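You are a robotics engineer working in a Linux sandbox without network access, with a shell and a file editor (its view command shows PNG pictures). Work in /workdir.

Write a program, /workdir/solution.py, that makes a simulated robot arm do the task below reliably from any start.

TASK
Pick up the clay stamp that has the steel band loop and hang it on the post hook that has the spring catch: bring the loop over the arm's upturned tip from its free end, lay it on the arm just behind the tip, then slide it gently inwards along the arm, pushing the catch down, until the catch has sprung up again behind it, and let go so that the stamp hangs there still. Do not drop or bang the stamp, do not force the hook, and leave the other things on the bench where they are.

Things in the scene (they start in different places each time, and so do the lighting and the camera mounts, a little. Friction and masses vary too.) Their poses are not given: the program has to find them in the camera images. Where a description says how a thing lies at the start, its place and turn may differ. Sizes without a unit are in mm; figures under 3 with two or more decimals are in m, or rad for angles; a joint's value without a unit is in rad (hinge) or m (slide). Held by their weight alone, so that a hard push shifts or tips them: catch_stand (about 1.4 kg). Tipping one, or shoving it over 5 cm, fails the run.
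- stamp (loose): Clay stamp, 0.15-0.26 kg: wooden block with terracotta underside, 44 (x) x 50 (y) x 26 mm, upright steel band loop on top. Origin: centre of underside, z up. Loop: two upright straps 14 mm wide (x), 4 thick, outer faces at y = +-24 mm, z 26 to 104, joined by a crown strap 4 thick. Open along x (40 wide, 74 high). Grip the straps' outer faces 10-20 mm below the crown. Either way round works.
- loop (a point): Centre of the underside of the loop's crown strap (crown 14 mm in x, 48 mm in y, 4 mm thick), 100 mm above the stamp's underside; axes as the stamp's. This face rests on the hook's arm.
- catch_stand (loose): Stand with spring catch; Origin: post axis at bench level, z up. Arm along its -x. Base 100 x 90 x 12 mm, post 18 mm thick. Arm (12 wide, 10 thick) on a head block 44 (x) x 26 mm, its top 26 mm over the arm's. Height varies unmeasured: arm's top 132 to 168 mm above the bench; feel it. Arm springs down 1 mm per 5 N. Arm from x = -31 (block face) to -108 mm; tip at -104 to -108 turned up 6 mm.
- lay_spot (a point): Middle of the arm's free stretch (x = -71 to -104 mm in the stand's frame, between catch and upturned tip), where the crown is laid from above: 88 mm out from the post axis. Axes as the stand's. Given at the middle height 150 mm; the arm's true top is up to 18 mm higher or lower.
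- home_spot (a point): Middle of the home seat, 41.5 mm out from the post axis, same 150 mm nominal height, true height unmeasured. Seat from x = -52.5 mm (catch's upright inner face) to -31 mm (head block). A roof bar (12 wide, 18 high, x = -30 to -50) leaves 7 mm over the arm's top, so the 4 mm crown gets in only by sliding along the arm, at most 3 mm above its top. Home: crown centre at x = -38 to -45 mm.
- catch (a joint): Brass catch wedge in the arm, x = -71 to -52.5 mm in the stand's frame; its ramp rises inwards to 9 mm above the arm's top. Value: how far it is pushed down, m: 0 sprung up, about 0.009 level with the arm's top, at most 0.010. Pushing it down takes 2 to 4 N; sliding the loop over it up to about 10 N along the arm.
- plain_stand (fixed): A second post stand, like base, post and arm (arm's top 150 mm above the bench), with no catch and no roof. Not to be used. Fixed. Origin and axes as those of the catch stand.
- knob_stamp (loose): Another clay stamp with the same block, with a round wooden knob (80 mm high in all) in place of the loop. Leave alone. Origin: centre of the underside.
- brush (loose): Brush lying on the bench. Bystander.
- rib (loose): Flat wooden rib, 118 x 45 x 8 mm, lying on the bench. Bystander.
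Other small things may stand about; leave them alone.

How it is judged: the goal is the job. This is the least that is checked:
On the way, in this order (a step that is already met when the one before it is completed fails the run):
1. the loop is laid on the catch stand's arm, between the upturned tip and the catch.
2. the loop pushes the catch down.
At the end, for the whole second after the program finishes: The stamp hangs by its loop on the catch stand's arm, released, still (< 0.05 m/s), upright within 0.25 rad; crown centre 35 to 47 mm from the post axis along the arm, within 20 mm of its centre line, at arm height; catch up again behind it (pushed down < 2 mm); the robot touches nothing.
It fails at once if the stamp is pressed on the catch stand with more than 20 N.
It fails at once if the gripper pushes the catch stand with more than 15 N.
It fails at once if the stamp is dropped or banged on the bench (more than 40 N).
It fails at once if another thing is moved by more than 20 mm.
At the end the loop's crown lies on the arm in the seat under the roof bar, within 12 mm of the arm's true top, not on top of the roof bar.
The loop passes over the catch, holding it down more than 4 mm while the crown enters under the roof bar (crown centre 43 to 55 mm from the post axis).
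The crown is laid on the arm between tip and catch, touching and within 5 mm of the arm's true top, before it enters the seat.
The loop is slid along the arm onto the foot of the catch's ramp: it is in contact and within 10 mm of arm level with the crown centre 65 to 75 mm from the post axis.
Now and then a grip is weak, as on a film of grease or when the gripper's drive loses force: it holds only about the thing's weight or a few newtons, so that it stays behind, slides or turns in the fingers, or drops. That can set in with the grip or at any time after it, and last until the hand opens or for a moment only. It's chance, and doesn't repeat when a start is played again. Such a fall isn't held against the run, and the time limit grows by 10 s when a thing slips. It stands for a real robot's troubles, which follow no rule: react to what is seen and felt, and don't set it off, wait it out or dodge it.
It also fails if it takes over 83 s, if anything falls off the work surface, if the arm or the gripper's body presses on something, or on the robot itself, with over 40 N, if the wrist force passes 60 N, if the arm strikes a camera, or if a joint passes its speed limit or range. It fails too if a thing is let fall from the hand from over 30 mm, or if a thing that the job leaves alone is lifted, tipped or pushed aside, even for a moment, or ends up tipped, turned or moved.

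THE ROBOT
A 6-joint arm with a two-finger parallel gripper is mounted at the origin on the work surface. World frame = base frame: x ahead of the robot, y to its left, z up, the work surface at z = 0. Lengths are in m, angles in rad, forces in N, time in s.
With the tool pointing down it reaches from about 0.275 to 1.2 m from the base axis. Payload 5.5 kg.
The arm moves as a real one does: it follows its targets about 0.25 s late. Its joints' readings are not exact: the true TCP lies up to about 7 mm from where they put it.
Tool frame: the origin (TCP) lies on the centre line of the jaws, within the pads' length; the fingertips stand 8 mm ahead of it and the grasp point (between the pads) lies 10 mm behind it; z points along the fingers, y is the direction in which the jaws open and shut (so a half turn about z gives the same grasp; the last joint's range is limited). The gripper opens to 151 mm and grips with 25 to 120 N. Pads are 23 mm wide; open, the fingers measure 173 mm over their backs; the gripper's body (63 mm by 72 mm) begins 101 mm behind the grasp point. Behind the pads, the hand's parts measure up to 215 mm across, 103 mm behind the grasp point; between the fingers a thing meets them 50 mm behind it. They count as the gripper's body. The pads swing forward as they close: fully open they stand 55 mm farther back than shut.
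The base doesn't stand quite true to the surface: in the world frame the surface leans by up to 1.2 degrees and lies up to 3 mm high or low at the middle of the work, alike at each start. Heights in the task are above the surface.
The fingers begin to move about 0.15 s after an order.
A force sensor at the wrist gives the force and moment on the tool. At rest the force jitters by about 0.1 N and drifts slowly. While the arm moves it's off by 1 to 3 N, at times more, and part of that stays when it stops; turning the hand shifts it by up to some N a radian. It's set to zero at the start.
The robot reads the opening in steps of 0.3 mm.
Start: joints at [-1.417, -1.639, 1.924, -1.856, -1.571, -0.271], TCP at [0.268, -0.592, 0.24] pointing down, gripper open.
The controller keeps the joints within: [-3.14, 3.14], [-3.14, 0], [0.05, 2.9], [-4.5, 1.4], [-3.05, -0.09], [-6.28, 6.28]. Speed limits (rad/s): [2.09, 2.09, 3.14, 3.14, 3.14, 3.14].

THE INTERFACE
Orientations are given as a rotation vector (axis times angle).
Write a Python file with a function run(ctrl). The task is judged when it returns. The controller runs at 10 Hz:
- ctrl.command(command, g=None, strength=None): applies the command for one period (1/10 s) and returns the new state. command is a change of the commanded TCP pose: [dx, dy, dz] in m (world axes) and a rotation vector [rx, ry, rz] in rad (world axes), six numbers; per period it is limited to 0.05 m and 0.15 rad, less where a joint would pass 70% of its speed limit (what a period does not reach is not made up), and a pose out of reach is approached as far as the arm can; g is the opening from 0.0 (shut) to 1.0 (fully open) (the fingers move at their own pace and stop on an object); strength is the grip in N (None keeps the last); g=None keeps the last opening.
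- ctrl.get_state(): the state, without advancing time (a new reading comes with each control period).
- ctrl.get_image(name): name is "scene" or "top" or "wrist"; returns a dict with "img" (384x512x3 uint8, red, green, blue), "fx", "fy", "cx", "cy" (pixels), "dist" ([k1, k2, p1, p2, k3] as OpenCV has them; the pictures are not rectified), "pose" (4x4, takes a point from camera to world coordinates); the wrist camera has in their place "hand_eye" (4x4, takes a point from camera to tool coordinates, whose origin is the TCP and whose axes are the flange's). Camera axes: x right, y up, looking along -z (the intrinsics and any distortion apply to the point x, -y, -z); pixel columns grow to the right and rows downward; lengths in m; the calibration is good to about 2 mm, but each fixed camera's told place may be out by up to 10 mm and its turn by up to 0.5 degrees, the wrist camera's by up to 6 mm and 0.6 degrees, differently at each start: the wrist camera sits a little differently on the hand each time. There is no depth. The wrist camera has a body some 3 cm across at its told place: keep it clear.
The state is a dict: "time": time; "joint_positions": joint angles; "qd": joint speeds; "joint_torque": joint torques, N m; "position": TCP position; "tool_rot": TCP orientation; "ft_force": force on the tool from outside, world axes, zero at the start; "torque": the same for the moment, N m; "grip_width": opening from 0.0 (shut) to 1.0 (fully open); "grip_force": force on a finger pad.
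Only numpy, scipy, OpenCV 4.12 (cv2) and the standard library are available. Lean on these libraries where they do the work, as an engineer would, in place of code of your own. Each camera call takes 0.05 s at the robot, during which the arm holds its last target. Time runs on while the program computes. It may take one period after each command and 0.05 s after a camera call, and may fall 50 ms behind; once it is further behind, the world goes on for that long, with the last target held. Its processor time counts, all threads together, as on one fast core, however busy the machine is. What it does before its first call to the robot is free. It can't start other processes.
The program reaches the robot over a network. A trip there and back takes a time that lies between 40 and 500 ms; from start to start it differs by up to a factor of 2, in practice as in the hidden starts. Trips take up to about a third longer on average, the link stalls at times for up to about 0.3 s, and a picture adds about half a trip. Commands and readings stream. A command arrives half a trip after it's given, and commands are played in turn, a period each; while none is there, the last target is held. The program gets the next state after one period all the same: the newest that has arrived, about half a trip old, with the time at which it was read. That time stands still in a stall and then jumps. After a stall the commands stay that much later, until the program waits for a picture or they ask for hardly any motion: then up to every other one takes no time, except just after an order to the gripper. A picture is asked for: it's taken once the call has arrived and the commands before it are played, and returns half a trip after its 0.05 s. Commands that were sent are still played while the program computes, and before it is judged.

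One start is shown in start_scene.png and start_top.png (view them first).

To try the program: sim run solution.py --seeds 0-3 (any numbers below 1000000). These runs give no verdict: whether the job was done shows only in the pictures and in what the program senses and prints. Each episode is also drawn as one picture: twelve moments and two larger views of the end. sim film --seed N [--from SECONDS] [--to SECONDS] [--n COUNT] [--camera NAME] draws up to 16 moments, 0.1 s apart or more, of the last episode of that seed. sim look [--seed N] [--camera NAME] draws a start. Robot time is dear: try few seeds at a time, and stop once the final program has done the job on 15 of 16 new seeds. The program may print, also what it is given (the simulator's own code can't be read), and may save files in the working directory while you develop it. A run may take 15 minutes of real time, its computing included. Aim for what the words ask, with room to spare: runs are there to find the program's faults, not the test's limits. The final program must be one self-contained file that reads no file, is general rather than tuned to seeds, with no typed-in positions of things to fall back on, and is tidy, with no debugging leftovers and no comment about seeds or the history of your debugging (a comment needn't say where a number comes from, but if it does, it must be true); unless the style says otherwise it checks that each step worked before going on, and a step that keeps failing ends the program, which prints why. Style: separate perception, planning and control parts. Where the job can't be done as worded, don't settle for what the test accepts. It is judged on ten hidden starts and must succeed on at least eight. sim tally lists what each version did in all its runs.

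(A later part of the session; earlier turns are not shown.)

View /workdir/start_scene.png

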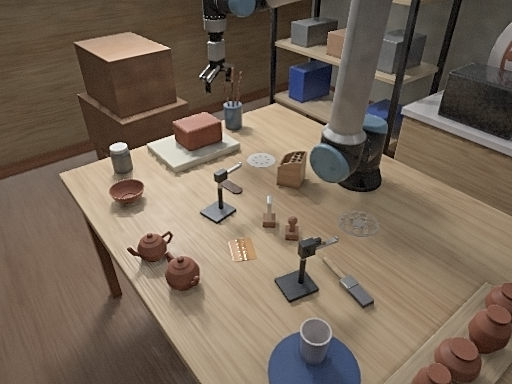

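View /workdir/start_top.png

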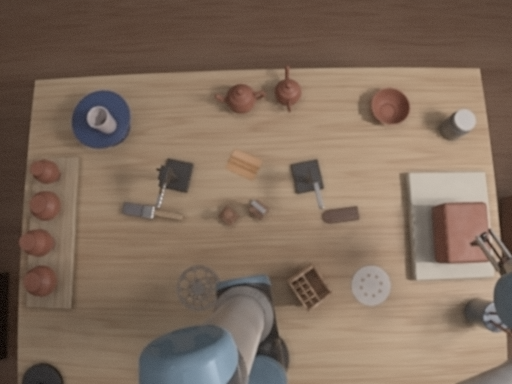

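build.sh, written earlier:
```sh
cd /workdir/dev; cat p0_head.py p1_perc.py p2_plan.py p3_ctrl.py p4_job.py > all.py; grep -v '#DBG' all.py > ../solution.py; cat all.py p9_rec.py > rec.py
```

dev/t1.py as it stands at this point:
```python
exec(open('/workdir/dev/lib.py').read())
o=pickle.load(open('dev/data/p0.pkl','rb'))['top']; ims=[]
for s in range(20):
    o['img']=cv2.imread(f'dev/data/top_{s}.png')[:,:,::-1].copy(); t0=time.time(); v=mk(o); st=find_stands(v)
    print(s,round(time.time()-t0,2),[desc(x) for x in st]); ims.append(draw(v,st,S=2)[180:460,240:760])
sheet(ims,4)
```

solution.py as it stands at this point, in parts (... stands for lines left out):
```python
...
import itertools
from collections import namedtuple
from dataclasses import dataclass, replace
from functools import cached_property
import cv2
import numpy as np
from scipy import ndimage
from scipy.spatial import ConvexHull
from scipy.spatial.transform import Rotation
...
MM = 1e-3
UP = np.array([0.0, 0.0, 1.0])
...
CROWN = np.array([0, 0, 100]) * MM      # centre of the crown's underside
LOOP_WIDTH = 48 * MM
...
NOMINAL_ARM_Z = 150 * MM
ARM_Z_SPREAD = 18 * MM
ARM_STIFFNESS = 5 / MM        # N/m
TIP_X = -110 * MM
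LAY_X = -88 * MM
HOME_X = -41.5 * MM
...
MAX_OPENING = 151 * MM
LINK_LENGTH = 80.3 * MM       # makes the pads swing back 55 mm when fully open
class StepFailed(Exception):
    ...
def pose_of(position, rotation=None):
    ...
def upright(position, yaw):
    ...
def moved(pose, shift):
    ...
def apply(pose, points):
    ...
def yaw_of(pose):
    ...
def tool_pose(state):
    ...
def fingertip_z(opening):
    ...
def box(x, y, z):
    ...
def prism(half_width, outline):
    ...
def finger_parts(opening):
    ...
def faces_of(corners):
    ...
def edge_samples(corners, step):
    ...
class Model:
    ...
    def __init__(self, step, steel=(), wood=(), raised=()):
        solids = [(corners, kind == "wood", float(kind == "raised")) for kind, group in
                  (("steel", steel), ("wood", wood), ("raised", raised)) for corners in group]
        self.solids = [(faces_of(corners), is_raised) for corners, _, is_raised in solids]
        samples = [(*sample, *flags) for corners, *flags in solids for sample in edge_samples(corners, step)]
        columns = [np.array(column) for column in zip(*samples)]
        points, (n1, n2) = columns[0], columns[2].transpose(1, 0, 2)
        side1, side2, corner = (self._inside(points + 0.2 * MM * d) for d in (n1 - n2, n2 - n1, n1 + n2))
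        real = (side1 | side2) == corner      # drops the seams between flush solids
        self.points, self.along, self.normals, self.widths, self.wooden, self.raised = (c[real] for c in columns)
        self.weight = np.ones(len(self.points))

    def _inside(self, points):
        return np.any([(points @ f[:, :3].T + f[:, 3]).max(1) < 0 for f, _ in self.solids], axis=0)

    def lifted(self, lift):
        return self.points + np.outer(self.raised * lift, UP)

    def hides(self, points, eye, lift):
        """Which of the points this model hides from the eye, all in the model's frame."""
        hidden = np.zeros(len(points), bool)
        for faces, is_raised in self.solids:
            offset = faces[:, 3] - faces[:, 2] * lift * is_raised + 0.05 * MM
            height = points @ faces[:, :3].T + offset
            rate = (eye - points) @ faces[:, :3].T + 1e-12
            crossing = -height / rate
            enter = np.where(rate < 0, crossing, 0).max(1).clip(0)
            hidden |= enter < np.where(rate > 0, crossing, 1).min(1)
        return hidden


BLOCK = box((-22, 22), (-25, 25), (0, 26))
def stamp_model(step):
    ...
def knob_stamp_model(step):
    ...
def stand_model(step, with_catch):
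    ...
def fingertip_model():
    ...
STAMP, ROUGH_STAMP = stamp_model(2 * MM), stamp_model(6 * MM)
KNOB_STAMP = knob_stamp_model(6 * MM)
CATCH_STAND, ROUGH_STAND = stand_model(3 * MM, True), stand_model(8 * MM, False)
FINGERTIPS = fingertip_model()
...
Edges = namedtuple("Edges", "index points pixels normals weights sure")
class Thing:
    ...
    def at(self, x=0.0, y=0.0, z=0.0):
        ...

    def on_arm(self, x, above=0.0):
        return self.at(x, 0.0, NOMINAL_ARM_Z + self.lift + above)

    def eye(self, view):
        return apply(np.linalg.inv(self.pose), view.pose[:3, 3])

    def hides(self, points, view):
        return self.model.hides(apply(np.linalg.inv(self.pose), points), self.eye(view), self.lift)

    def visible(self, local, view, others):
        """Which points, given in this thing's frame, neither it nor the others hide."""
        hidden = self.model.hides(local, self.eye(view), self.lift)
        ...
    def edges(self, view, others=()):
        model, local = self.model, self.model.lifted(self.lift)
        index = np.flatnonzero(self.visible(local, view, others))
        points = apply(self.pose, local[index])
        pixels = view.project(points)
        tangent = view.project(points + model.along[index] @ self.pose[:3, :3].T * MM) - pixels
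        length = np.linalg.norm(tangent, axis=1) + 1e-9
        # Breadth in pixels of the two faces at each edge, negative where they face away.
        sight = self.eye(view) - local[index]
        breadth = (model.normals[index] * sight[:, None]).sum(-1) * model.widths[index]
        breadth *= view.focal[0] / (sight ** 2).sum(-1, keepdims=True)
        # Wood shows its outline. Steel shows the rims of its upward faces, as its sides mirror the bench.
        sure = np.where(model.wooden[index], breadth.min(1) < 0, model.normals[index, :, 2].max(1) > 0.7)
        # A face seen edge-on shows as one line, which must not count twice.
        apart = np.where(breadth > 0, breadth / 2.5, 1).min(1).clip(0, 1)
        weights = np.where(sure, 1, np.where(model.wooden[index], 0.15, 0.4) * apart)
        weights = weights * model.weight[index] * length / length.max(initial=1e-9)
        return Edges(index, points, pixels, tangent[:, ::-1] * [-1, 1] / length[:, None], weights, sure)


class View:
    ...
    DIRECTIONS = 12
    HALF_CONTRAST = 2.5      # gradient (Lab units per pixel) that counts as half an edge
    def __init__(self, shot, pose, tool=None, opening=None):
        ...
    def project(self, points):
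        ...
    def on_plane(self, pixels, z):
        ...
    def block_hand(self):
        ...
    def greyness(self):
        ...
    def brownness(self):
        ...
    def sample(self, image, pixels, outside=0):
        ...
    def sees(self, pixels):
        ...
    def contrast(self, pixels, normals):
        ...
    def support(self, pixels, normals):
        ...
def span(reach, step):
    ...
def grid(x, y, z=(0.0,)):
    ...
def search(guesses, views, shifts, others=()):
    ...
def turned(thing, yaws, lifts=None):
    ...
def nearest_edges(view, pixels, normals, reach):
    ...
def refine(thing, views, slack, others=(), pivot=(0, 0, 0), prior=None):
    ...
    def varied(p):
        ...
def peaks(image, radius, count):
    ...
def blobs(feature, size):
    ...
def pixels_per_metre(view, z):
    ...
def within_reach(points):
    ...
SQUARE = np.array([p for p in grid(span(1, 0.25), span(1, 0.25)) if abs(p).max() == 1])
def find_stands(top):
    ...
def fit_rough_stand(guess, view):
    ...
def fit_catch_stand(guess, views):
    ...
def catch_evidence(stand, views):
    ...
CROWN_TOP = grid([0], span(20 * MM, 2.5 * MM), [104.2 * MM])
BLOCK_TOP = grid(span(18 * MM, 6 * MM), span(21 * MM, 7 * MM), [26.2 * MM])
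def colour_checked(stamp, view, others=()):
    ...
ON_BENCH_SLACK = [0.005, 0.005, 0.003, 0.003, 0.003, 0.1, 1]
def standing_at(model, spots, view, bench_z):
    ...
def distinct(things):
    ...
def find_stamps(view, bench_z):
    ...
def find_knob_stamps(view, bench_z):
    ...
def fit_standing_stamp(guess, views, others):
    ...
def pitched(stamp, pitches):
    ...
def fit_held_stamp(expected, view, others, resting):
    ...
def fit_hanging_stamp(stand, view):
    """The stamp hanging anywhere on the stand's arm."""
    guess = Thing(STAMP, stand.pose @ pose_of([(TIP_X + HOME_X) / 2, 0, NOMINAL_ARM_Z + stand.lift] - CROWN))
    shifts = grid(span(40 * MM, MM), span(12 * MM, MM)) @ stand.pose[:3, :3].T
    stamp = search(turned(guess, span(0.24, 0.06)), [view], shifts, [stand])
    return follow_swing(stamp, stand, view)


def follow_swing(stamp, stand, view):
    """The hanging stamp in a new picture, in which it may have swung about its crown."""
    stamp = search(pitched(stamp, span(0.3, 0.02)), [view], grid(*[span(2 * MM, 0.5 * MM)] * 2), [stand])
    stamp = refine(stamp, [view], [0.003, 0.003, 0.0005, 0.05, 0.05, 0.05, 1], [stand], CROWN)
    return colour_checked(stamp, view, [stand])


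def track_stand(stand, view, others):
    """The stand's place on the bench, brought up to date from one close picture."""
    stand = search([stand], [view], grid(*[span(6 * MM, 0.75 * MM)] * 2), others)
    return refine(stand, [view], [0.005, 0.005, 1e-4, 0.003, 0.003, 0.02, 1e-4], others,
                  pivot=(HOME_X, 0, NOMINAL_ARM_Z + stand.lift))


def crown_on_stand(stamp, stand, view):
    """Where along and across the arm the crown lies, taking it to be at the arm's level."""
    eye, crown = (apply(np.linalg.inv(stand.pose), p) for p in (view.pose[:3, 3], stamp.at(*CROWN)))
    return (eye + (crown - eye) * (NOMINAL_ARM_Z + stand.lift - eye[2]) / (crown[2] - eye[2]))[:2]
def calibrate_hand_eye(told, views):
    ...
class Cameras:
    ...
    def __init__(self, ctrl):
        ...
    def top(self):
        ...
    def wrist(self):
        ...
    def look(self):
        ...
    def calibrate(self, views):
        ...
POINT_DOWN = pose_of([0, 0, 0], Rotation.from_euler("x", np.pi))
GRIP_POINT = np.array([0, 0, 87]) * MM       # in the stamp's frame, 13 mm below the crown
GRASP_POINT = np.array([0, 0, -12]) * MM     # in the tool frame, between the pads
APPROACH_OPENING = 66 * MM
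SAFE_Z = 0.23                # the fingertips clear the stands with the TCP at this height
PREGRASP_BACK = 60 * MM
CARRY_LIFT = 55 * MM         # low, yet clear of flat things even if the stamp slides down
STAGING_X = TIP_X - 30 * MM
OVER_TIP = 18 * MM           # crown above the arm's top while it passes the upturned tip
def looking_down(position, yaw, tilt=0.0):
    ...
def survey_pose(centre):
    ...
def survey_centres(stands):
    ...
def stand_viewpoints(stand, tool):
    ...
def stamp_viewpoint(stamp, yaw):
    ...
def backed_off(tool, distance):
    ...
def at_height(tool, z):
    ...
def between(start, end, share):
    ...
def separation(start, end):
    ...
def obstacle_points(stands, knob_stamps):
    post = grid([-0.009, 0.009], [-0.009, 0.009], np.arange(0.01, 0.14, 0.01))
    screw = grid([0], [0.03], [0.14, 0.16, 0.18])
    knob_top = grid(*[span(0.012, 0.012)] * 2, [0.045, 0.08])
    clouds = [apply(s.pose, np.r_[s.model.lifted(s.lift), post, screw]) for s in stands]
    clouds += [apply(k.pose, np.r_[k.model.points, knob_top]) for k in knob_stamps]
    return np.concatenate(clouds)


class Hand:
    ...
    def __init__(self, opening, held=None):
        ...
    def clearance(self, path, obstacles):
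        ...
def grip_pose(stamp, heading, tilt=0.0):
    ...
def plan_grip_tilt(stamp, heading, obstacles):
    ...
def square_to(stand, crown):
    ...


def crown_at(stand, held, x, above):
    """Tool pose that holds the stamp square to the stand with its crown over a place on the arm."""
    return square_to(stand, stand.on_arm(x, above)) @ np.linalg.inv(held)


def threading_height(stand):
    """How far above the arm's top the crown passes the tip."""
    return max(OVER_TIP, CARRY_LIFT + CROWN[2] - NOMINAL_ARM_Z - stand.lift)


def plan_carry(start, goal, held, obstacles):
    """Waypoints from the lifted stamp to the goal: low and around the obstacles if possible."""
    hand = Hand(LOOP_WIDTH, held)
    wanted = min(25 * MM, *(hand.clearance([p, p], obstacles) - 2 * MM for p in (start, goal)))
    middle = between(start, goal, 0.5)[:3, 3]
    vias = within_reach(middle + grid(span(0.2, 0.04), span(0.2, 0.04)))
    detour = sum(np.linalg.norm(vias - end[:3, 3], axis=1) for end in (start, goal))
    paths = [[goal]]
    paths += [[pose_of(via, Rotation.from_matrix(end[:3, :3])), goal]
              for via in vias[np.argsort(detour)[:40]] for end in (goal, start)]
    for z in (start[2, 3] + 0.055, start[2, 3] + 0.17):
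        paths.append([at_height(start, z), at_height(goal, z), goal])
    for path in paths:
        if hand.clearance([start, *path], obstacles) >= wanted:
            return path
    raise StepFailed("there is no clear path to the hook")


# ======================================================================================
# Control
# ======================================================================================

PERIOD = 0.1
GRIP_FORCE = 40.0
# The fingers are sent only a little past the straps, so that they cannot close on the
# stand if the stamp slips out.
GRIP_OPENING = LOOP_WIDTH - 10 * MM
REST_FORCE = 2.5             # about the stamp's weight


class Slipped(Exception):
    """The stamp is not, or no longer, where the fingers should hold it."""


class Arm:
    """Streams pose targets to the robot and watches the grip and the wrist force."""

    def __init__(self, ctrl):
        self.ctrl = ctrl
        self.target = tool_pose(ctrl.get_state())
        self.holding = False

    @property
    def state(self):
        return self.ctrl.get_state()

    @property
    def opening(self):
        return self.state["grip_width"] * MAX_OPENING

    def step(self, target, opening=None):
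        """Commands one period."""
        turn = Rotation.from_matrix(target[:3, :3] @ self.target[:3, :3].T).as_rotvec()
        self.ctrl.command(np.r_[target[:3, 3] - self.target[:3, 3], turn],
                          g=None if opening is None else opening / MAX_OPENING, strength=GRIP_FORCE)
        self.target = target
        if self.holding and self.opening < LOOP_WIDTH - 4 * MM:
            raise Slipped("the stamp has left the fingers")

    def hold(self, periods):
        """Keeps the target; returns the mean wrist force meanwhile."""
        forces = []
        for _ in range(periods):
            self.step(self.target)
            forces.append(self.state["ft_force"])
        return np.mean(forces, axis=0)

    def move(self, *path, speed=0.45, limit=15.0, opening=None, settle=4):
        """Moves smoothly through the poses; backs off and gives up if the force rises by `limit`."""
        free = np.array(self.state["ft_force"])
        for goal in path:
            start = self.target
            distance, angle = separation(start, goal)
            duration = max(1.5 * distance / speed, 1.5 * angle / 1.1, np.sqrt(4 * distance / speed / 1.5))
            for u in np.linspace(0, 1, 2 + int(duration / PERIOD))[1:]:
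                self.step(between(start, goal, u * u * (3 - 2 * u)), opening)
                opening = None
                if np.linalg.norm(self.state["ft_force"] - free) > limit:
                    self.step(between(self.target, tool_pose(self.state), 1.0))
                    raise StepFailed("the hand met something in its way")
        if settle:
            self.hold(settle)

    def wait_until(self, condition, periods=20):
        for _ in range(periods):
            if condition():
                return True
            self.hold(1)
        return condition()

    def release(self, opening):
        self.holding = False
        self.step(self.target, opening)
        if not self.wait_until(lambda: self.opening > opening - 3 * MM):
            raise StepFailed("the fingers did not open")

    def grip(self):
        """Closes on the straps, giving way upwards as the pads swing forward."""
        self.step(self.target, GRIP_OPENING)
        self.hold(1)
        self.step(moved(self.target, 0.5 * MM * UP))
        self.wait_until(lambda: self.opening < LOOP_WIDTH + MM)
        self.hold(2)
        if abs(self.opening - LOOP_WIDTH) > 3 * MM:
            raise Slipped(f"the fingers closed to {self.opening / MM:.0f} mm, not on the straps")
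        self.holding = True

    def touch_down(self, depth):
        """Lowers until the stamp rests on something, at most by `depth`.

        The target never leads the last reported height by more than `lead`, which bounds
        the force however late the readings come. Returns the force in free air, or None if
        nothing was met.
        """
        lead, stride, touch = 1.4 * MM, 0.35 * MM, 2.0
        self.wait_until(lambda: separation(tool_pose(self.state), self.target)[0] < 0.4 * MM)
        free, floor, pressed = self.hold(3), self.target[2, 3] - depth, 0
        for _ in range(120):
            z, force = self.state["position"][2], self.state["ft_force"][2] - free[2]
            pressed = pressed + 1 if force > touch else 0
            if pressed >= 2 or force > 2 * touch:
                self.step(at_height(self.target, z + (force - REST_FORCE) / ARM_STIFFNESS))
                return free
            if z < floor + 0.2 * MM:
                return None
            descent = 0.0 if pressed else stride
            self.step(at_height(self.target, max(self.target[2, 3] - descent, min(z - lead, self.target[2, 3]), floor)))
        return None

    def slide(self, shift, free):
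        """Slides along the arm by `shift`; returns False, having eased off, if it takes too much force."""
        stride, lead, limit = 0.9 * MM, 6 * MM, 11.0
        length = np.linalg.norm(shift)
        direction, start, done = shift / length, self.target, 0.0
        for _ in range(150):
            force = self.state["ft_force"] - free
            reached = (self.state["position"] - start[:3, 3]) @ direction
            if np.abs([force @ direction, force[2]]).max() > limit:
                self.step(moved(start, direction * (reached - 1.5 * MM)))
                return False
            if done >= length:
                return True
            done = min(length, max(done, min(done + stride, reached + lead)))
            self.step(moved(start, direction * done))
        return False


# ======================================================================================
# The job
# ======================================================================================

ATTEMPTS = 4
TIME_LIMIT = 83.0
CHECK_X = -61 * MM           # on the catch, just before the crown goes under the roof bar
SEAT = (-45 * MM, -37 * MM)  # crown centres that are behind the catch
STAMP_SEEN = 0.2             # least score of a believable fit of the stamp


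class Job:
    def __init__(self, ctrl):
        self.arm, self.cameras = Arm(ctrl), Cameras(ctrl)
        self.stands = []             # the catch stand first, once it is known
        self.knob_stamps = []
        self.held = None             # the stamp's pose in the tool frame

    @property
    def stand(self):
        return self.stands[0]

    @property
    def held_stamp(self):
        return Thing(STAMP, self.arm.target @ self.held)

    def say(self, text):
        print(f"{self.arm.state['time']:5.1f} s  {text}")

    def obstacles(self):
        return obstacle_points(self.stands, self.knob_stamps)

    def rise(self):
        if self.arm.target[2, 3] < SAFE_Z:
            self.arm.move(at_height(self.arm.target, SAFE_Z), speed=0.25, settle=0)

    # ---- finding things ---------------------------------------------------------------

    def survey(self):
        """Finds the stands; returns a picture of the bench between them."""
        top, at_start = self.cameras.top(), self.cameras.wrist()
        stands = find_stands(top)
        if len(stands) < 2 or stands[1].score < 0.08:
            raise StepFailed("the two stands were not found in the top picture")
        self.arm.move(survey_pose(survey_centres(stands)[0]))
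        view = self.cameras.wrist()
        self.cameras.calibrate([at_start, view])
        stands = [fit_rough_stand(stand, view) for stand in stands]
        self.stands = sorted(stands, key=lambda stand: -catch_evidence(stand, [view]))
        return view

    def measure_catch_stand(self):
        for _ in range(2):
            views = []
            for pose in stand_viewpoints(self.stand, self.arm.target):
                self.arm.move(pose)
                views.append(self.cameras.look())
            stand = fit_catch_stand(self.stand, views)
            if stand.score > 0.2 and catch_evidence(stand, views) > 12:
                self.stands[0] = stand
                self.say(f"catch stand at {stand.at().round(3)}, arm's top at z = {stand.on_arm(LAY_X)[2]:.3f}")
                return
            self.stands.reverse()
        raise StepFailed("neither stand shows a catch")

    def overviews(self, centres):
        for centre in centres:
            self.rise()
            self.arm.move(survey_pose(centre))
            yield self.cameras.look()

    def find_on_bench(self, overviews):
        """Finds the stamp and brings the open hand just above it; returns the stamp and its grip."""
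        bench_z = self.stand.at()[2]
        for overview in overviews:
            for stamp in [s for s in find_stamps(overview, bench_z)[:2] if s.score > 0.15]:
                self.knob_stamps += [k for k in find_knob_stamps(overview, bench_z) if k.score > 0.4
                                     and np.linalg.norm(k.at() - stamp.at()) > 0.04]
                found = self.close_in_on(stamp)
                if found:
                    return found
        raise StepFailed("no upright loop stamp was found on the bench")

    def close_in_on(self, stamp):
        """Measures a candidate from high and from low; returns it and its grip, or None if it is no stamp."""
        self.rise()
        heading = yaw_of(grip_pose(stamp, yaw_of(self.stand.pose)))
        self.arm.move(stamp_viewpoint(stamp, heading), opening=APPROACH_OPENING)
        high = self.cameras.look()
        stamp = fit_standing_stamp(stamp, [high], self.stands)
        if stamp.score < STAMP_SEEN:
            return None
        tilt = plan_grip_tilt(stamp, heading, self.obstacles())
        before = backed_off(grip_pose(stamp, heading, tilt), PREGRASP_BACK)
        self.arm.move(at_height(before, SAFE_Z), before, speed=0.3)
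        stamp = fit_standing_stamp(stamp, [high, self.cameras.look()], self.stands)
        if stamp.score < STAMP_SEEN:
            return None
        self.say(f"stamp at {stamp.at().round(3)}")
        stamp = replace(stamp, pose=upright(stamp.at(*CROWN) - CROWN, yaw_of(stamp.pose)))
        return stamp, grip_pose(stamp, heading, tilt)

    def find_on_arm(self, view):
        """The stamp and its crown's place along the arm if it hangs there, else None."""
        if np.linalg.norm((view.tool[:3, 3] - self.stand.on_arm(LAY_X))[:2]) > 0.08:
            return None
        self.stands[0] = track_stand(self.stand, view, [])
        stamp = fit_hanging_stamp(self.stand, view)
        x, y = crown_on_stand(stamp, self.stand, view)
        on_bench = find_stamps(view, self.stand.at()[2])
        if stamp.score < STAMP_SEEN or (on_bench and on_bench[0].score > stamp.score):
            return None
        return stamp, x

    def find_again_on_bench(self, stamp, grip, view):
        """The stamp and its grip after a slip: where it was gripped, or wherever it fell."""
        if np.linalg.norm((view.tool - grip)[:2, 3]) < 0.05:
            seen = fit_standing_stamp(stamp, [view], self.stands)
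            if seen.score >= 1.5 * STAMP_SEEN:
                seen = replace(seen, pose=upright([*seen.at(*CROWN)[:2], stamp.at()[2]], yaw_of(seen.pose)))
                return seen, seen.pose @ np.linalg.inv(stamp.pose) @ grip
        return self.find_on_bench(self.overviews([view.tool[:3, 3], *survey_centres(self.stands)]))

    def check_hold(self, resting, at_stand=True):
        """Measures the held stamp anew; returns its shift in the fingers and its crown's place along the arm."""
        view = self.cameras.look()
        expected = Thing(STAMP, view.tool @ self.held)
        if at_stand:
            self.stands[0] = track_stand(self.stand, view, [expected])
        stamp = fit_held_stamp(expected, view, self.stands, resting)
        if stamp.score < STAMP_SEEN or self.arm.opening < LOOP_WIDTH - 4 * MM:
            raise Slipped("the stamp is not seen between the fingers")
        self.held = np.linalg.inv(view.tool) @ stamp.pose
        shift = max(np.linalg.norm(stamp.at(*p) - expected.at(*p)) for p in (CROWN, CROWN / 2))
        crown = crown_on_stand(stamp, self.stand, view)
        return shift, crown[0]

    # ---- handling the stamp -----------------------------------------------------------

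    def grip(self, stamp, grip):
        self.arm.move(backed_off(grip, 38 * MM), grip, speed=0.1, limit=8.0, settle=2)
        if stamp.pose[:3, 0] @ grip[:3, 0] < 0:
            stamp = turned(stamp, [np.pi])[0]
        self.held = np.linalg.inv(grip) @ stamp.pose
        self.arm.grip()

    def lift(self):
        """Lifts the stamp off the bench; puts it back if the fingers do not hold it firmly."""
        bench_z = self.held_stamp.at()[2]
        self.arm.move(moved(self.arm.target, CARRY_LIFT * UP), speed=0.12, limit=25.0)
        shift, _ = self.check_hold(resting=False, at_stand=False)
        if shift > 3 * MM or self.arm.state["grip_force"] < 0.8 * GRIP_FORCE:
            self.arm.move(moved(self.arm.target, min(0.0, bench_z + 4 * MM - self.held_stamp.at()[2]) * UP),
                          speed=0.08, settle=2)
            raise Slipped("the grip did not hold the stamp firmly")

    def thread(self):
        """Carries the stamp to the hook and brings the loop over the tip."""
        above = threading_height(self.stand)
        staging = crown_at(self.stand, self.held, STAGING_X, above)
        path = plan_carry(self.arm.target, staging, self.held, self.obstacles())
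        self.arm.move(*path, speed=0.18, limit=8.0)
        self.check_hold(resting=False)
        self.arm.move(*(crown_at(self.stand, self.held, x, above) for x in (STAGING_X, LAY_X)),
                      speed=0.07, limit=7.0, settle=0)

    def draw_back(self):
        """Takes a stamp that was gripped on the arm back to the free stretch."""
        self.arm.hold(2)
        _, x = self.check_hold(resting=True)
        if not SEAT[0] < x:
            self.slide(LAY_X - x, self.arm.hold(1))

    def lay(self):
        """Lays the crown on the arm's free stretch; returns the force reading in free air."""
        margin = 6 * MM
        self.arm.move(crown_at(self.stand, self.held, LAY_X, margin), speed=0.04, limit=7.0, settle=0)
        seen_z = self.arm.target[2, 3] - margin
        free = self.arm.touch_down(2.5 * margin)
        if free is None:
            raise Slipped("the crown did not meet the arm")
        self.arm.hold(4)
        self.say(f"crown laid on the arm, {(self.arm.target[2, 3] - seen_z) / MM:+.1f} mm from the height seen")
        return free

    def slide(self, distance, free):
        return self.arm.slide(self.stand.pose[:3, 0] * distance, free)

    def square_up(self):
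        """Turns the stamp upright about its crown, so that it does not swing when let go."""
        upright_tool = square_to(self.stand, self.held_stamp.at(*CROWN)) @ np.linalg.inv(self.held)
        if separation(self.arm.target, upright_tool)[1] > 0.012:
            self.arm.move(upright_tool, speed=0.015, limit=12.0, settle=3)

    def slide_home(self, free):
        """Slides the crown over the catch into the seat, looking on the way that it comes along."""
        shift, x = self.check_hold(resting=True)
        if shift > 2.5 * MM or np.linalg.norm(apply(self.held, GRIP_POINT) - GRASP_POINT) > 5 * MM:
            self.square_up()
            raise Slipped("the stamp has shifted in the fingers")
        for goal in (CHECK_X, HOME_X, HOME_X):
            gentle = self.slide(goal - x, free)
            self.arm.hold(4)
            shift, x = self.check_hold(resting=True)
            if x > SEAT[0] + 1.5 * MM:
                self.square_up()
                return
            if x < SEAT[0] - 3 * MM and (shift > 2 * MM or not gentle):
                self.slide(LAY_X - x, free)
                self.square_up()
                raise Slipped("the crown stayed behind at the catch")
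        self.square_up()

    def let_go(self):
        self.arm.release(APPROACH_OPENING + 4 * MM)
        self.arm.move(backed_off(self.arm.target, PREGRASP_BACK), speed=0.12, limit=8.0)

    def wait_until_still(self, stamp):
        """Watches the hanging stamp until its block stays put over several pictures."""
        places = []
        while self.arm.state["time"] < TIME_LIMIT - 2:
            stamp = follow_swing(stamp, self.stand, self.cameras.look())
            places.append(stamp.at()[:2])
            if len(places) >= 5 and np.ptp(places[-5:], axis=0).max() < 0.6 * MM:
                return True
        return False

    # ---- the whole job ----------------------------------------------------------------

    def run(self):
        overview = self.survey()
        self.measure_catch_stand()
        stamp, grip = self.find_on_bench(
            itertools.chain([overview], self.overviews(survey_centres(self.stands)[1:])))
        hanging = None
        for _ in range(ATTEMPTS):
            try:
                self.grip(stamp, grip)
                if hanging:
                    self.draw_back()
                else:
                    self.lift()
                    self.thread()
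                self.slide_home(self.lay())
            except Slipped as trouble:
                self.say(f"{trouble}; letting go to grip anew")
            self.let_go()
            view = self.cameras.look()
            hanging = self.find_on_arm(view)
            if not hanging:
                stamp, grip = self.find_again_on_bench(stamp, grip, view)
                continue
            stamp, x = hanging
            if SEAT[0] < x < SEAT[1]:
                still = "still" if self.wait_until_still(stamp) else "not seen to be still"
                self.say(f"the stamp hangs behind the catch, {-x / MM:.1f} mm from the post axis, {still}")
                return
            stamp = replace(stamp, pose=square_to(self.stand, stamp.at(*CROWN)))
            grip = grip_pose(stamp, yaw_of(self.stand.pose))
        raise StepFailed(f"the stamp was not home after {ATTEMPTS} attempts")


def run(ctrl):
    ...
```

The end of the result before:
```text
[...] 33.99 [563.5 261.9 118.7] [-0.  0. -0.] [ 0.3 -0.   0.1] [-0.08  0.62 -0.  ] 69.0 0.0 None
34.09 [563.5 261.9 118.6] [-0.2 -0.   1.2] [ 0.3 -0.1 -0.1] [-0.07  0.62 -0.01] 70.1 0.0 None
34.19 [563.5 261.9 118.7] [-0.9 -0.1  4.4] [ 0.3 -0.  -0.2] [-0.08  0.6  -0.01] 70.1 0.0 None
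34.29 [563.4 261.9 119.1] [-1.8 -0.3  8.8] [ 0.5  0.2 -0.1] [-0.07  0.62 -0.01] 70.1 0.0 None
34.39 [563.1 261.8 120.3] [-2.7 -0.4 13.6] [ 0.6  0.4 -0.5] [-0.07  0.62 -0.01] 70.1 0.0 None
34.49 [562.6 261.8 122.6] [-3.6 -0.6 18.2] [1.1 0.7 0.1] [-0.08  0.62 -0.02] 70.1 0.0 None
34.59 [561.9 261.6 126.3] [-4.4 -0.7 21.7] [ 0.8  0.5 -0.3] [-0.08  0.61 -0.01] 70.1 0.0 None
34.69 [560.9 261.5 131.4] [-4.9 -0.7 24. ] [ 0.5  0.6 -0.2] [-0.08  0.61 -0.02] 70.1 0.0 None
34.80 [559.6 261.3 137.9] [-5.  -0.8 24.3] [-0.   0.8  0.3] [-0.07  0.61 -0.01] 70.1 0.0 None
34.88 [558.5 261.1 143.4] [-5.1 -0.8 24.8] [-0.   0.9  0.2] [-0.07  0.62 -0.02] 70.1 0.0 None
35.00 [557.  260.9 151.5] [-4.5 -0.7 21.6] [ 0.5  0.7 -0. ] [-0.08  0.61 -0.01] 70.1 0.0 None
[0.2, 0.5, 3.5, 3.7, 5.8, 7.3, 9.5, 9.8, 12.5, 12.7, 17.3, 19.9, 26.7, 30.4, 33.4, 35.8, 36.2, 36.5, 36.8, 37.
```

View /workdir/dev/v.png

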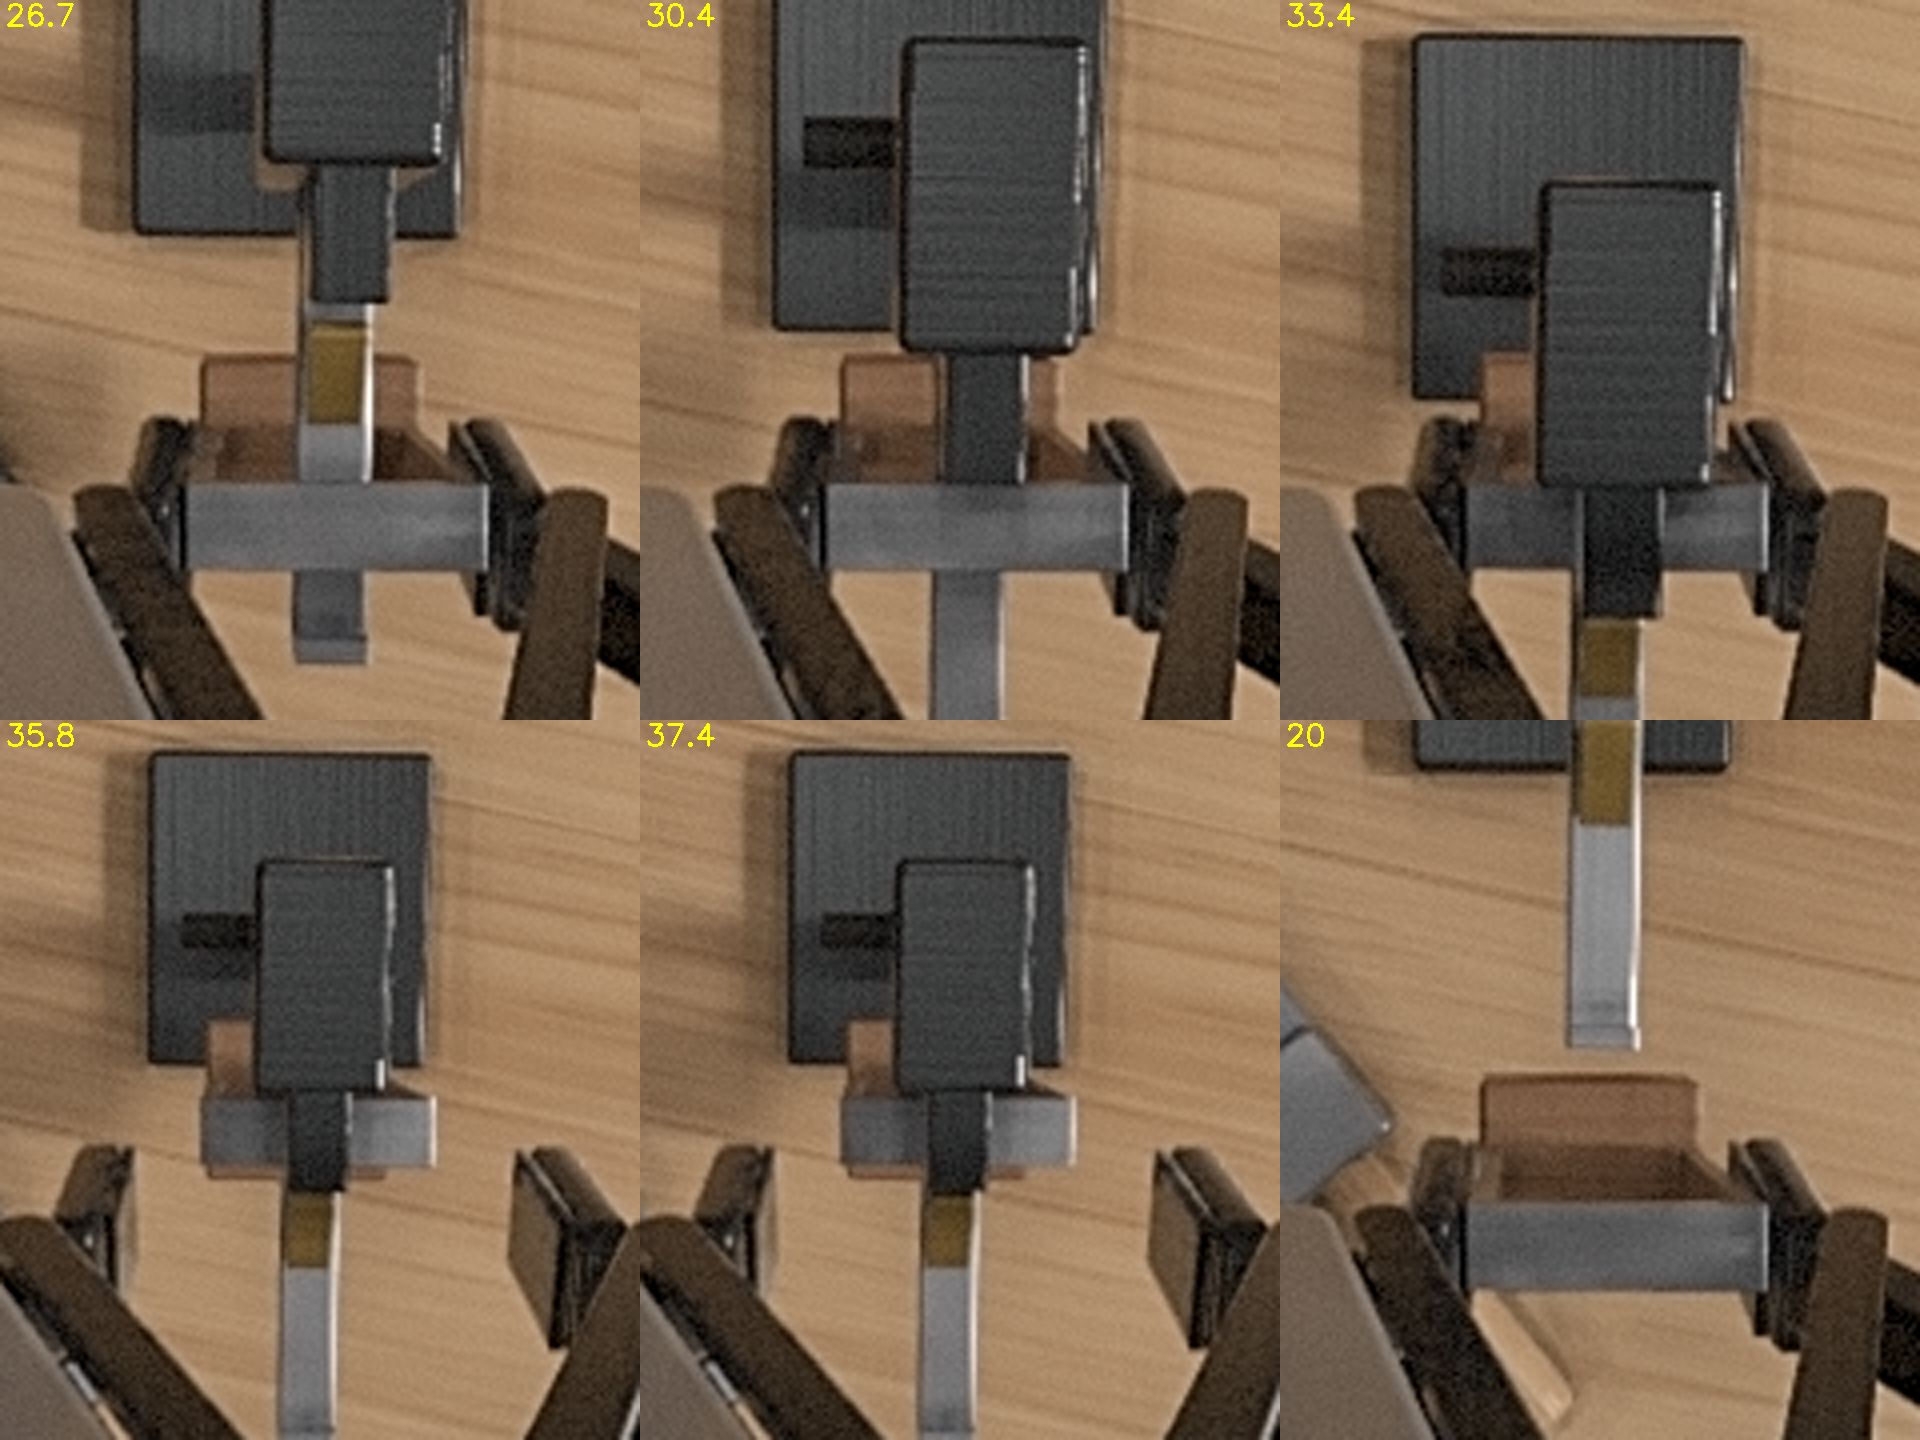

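```bash
cd /workdir; python3 - <<'E'
exec(open('/workdir/dev/ed.py').read())
cut('p2_plan','def threading_height','def plan_carry','''def threading_height(stand, held, knob_stamps):
    """How far above the arm's top the crown passes the tip: low, unless the knob stamp is in the way."""
    hand, obstacles = Hand(LOOP_WIDTH, held), obstacle_points([], knob_stamps)
    low, high = (max(OVER_TIP, lift + CROWN[2] - NOMINAL_ARM_Z - stand.lift) for lift in (CARRY_LIFT, 88 * MM))
    path = [crown_at(stand, held, x, low) for x in (STAGING_X, LAY_X)]
    return low if hand.clearance(path, obstacles) > 10 * MM else high


def fits_at_home(stand, held):
    """Whether the hand, holding the stamp as it does, clears the head block with the crown in the seat."""
    home = crown_at(stand, held, HOME_X, 0.0)
    return Hand(LOOP_WIDTH).clearance([home, home], obstacle_points([stand], [])) > 3 * MM


''')
sub('p2_plan',("    return np.concatenate(clouds)","    return np.concatenate([np.empty((0, 3)), *clouds])"),
("wanted = min(25 * MM, *(hand.clearance([p, p], obstacles) - 2 * MM for p in (start, goal)))","wanted = np.clip(min(hand.clearance([p, p], obstacles) for p in (start, goal)) - 2 * MM, 0, 25 * MM)"))
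sub('p4_job',("threading_height(self.stand)","threading_height(self.stand, self.held, self.knob_stamps)"),
('''        if shift > 2.5 * MM or np.linalg.norm(apply(self.held, GRIP_POINT) - GRASP_POINT) > 5 * MM:
            self.square_up()
            raise Slipped("the stamp has shifted in the fingers")''','''        off_centre = np.linalg.norm(apply(self.held, GRIP_POINT) - GRASP_POINT)
        if shift > 2.5 * MM or off_centre > 5 * MM or not fits_at_home(self.stand, self.held):
            self.square_up()
            raise Slipped("the stamp does not sit well enough in the fingers to pass the catch")'''))
E
cat >> dev/lib.py <<'E'
def load(n):
    shots,log=pickle.load(open(f'/workdir/dev/data/r_{n}.pkl','rb'))
    ov=[s for s in shots if s['name']=='wrist' and s['state']['position'][2]>0.4 and s['state']['time']<6][-1]
    he=shots[1]['hand_eye']; vs=[mk(shots[1]),mk(ov)]
    for v in vs: v.pose=he
    he,sc=calibrate_hand_eye(he,vs)
    def V(t):
        v=mk(min(shots,key=lambda s:abs(s['state']['time']-t)),he); v.block_hand(); return v
    o=V(ov['state']['time']); st=sorted([fit_rough_stand(s,o) for s in find_stands(mk(shots[0]))],key=lambda s:-catch_evidence(s,[o]))
    cl=[s['state']['time'] for s in shots if abs(s['state']['position'][2]-0.23)<0.006 and s['state']['grip_width']>.9 and np.abs(s['state']['qd']).max()<.015 and s['state']['time']>3][:2]
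    st[0]=fit_catch_stand(st[0],[V(t) for t in cl])
    return shots,V,o,st
E
cat > dev/t6.py <<'E'
exec(open('/workdir/dev/lib.py').read())
import sys
ims=[]
for n in sys.argv[1:]:
    shots,V,o,st=load(n); v=V(999); s=track_stand(st[0],v,[]); x=fit_hanging_stamp(s,v); print(desc(x),D(np.linalg.inv(s.pose)@x.pose))
    sq=replace(x,pose=square_to(s,x.at(*CROWN)))
    ims.append(draw(v,[x,sq],(x.at(0,0,.07),80,80),S=8,others=[s]))
    t=grip_pose(Thing(STAMP,square_to(s,s.on_arm(HOME_X))),0); print([round(Hand(LOOP_WIDTH).clearance([p,p],obstacle_points([s],[]))*1e3,1) for p in [grip_pose(Thing(STAMP,square_to(s,s.on_arm(HOME_X))),0,k) for k in (0,.2,.4,.6,-.2,-.4)]])
sheet(ims,3)
E
sh dev/build.sh; OMP_NUM_THREADS=1 python3 dev/t6.py 0.3374_0 0.3186_0
```

View /workdir/dev/v.png

```text
[565.8 260.4  44.4] rpy [-1.1 -2.3 12.1] lift 0.0 s 0.36 [-0.5 -2.7  0.8]
[np.float64(9.0), np.float64(9.1), np.float64(9.7), np.float64(11.0), np.float64(5.1), np.float64(0.6)]
[ 651.9 -228.    47.6] rpy [-0.8 -2.4 11.6] lift 0.0 s 0.48 [-0.1 -2.5  0.4]
[np.float64(9.0), np.float64(9.1), np.float64(9.7), np.float64(11.0), np.float64(5.1), np.float64(0.6)]
```

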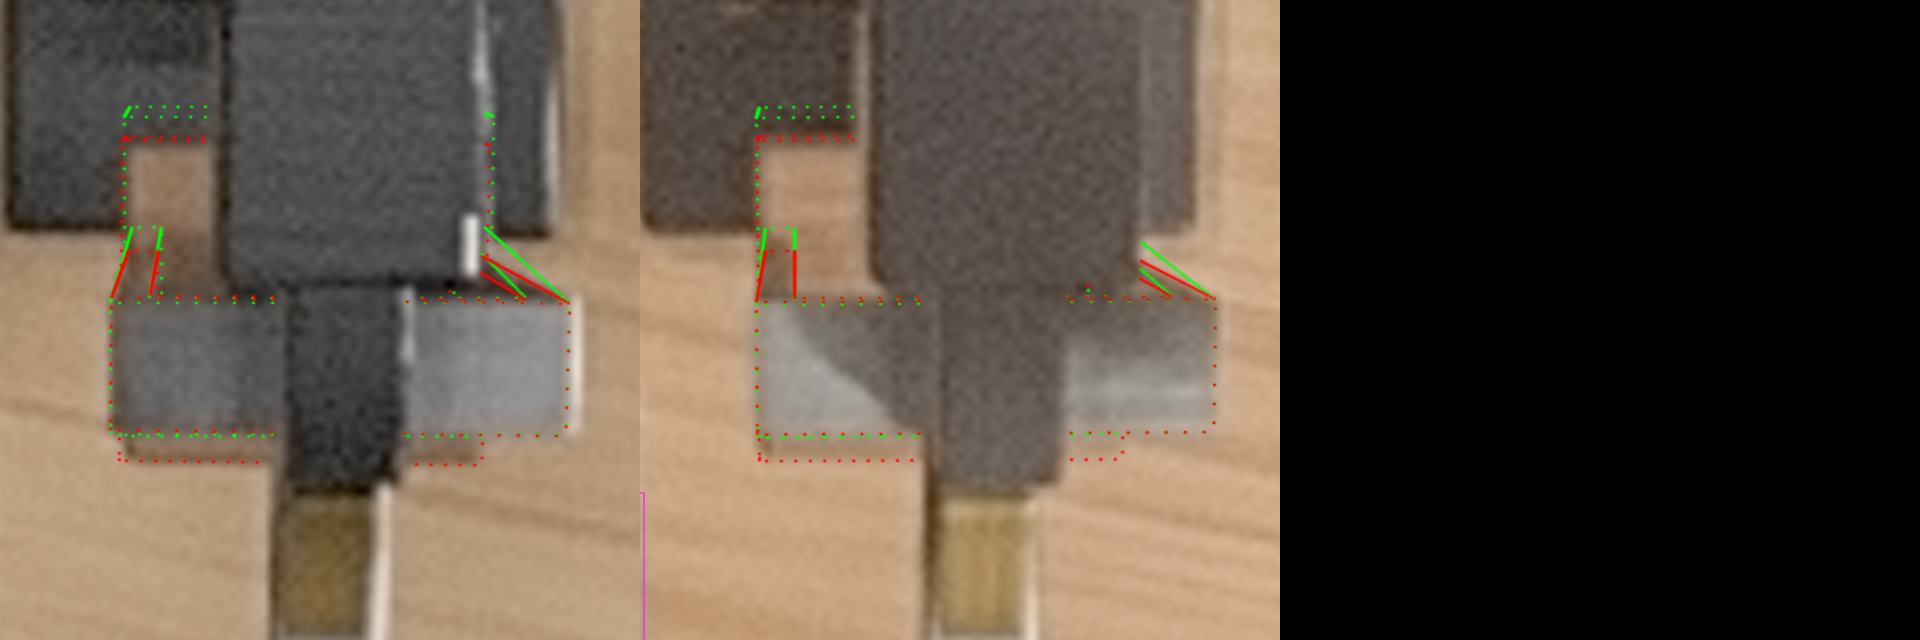

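```bash
cd /workdir; python3 - <<'E'
exec(open('/workdir/dev/ed.py').read())
cut('p1_perc','    def hides(self, points, eye, lift)','            rate =','''    def hides(self, points, eye, lift, margin):
        """Which points this model hides from the eye if its steel is grown by `margin` (one per point)."""
        hidden = np.zeros(len(points), bool)
        for faces, wooden, is_raised in self.solids:
            offset = faces[:, 3] - faces[:, 2] * lift * is_raised + 0.05 * MM
            height = points @ faces[:, :3].T + offset - (0 if wooden else margin[:, None])
''')
sub('p1_perc',("[(faces_of(corners), is_raised) for corners, _, is_raised in solids]","[(faces_of(corners), *flags) for corners, *flags in solids]"),("for f, _ in self.solids","for f, *_ in self.solids"))
cut('p1_perc','    def hides(self, points, view)','        points = apply(self.pose, local[index])','''    def visible(self, local, view, others, wooden=False):
        """Which points, given in this thing's frame, neither it nor the others hide.

        Points close beside another part's outline count as hidden, as their edges would merge.
        """
        margin = np.full(len(local), 1.8 * MM)
        hidden = self.model.hides(local, self.eye(view), self.lift, margin * wooden)
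        for other in others:
            points = apply(np.linalg.inv(other.pose) @ self.pose, local)
            hidden |= other.model.hides(points, other.eye(view), other.lift, margin)
        return ~hidden

    def edges(self, view, others=()):
        model, local = self.model, self.model.lifted(self.lift)
        index = np.flatnonzero(self.visible(local, view, others, model.wooden))
''')
cut('p1_perc','    return follow_swing(stamp, stand, view)','def track_stand','''    stamp = search(pitched(stamp, span(0.3, 0.02)), [view], grid(*[span(2 * MM, 0.5 * MM)] * 2), [stand])
    stamp = refine(stamp, [view], [0.003, 0.003, 0.0005, 0.05, 0.05, 0.05, 1], [stand], CROWN)
    return colour_checked(stamp, view, [stand])


def motion_between(thing, first, second):
    """Change at a thing between two pictures from one place, as a multiple of the change beside it."""
    change = cv2.GaussianBlur(second.lab - first.lab, (0, 0), 1.5)
    change = np.linalg.norm(change - np.median(change[::4, ::4], axis=(0, 1)), axis=2)
    outline = cv2.convexHull(first.project(apply(thing.pose, thing.model.points)).round().astype(np.int32))
    region = cv2.fillConvexPoly(np.zeros_like(first.blocked), outline, 1)
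    near, far = (cv2.dilate(region, np.ones((k, k), np.uint8)) for k in (9, 61))
    return np.percentile(change[near > 0], 99.5) / np.percentile(change[far > near], 99.5)


''')
cut('p4_job','    def wait_until_still','    # ---- the whole job','''    def wait_until_still(self, stamp, view):
        """Watches the hanging stamp until several pictures in a row show it unchanged."""
        calm = 0
        while calm < 5 and self.arm.state["time"] < TIME_LIMIT - 2:
            before, view = view, self.cameras.look()
            self.say(f"motion {motion_between(stamp, before, view):.2f}")  #DBG
            calm = calm + 1 if motion_between(stamp, before, view) < 1.6 else 0
        return calm == 5

''')
sub('p4_job',("self.wait_until_still(stamp)","self.wait_until_still(stamp, view)"))
E
cat >> dev/t6.py <<'E'
    vs=[V(s['state']['time']) for s in shots[-6:]]
    print([round(motion_between(x,a,b),2) for a,b in zip(vs,vs[1:])])
    # synthetic: move the block's pixels by a fraction of a pixel
    m=cv2.fillConvexPoly(np.zeros((384,512),'u1'),cv2.convexHull(v.project(apply(x.pose,BLOCK)).round().astype('i4')),1); m=cv2.dilate(m,np.ones((5,5),'u1')); m[:,int(v.project(s.on_arm(-.03,.026))[0])-17:]=0; m[int(v.project(x.at(.01,0,.104))[1]):]=0
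    r=[]
    for d in (.15,.3,.6):
        b=V(999); b.lab=np.where(m[...,None]>0,cv2.warpAffine(b.lab,np.float32([[1,0,0],[0,1,d]]),(512,384),flags=cv2.INTER_CUBIC),b.lab); r.append(round(motion_between(x,vs[-2],b),2))
    print(r)
E
export OMP_NUM_THREADS=1; python3 dev/t6.py 0.3374_0 0.3186_0; python3 dev/t5.py | tail -20
```

```text
[458.7  86.5   2.3] rpy [ 0.1  0.5 92.8] lift 0.0 s 0.47
18 [  0.3   0.1 -25.2] [-0.  -0.2 -0.1] 0.59 0.17
18 [  0.3   0.1 -25.2] [-0.  -0.2 -0.1] 0.59 0.17
37.5 [ -0.1   0.  -25.2] [-0.  -0.5 -0.1] 0.52 0.19
37.5 [ -0.1   0.  -25.2] [-0.  -0.5 -0.1] 0.52 0.19
56.8 [  0.2  -0.5 -25.2] [ 0.1 -0.4  0. ] 0.54 0.18
56.8 [  0.2  -0.5 -25.2] [ 0.1 -0.4  0. ] 0.54 0.18
61 [ -0.2  -0.1 -25.1] [ 0.1 -0.3  0.3] 0.73 0.21
61 [ -0.2  -0.1 -25.1] [ 0.1 -0.3  0.3] 0.73 0.21
66.6 [ -0.5  -0.2 -25.1] [ 0.1 -0.6  0.3] 0.55 0.21
66.6 [ -0.5  -0.2 -25.1] [ 0.1 -0.6  0.3] 0.55 0.21
70.6 [ -0.2  -0.3 -25. ] [0.1 0.2 0.1] 0.18 0.21
70.6 [ -6.1  -0.2 -24.9] [ 0.1 -9.9  0.1] 0.64 0.21
83 [ -0.7   0.3 -25. ] [-0.  -0.6  0.2] 0.38 0.22
83 [  0.2   0.5 -25. ] [ 0.  -9.9  0.3] 0.72 0.22
[531.4 338.8  61.3] rpy [  0.5   5.  -19.2] lift 0.0 s 0.45 [-0.0861 -0.0003]
[534.9 337.9  61.1] rpy [  0.6   3.2 -18.9] lift 0.0 s 0.48 [-0.0859 -0.0004]
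absent [496.2 356.2  62.9] rpy [ -0.8  10.9 -34.1] lift 0.0 s 0.07
absent [610.  322.7  64.1] rpy [ -0.5 -14.9 -25.9] lift 0.0 s 0.00
absent [562.6 337.9  64.3] rpy [ -0.4 -15.2 -33. ] lift 0.0 s 0.01
  File "/workdir/dev/t6.py", line 10
    vs=[V(s['state']['time']) for s in shots[-6:]]
IndentationError: unexpected indent
```

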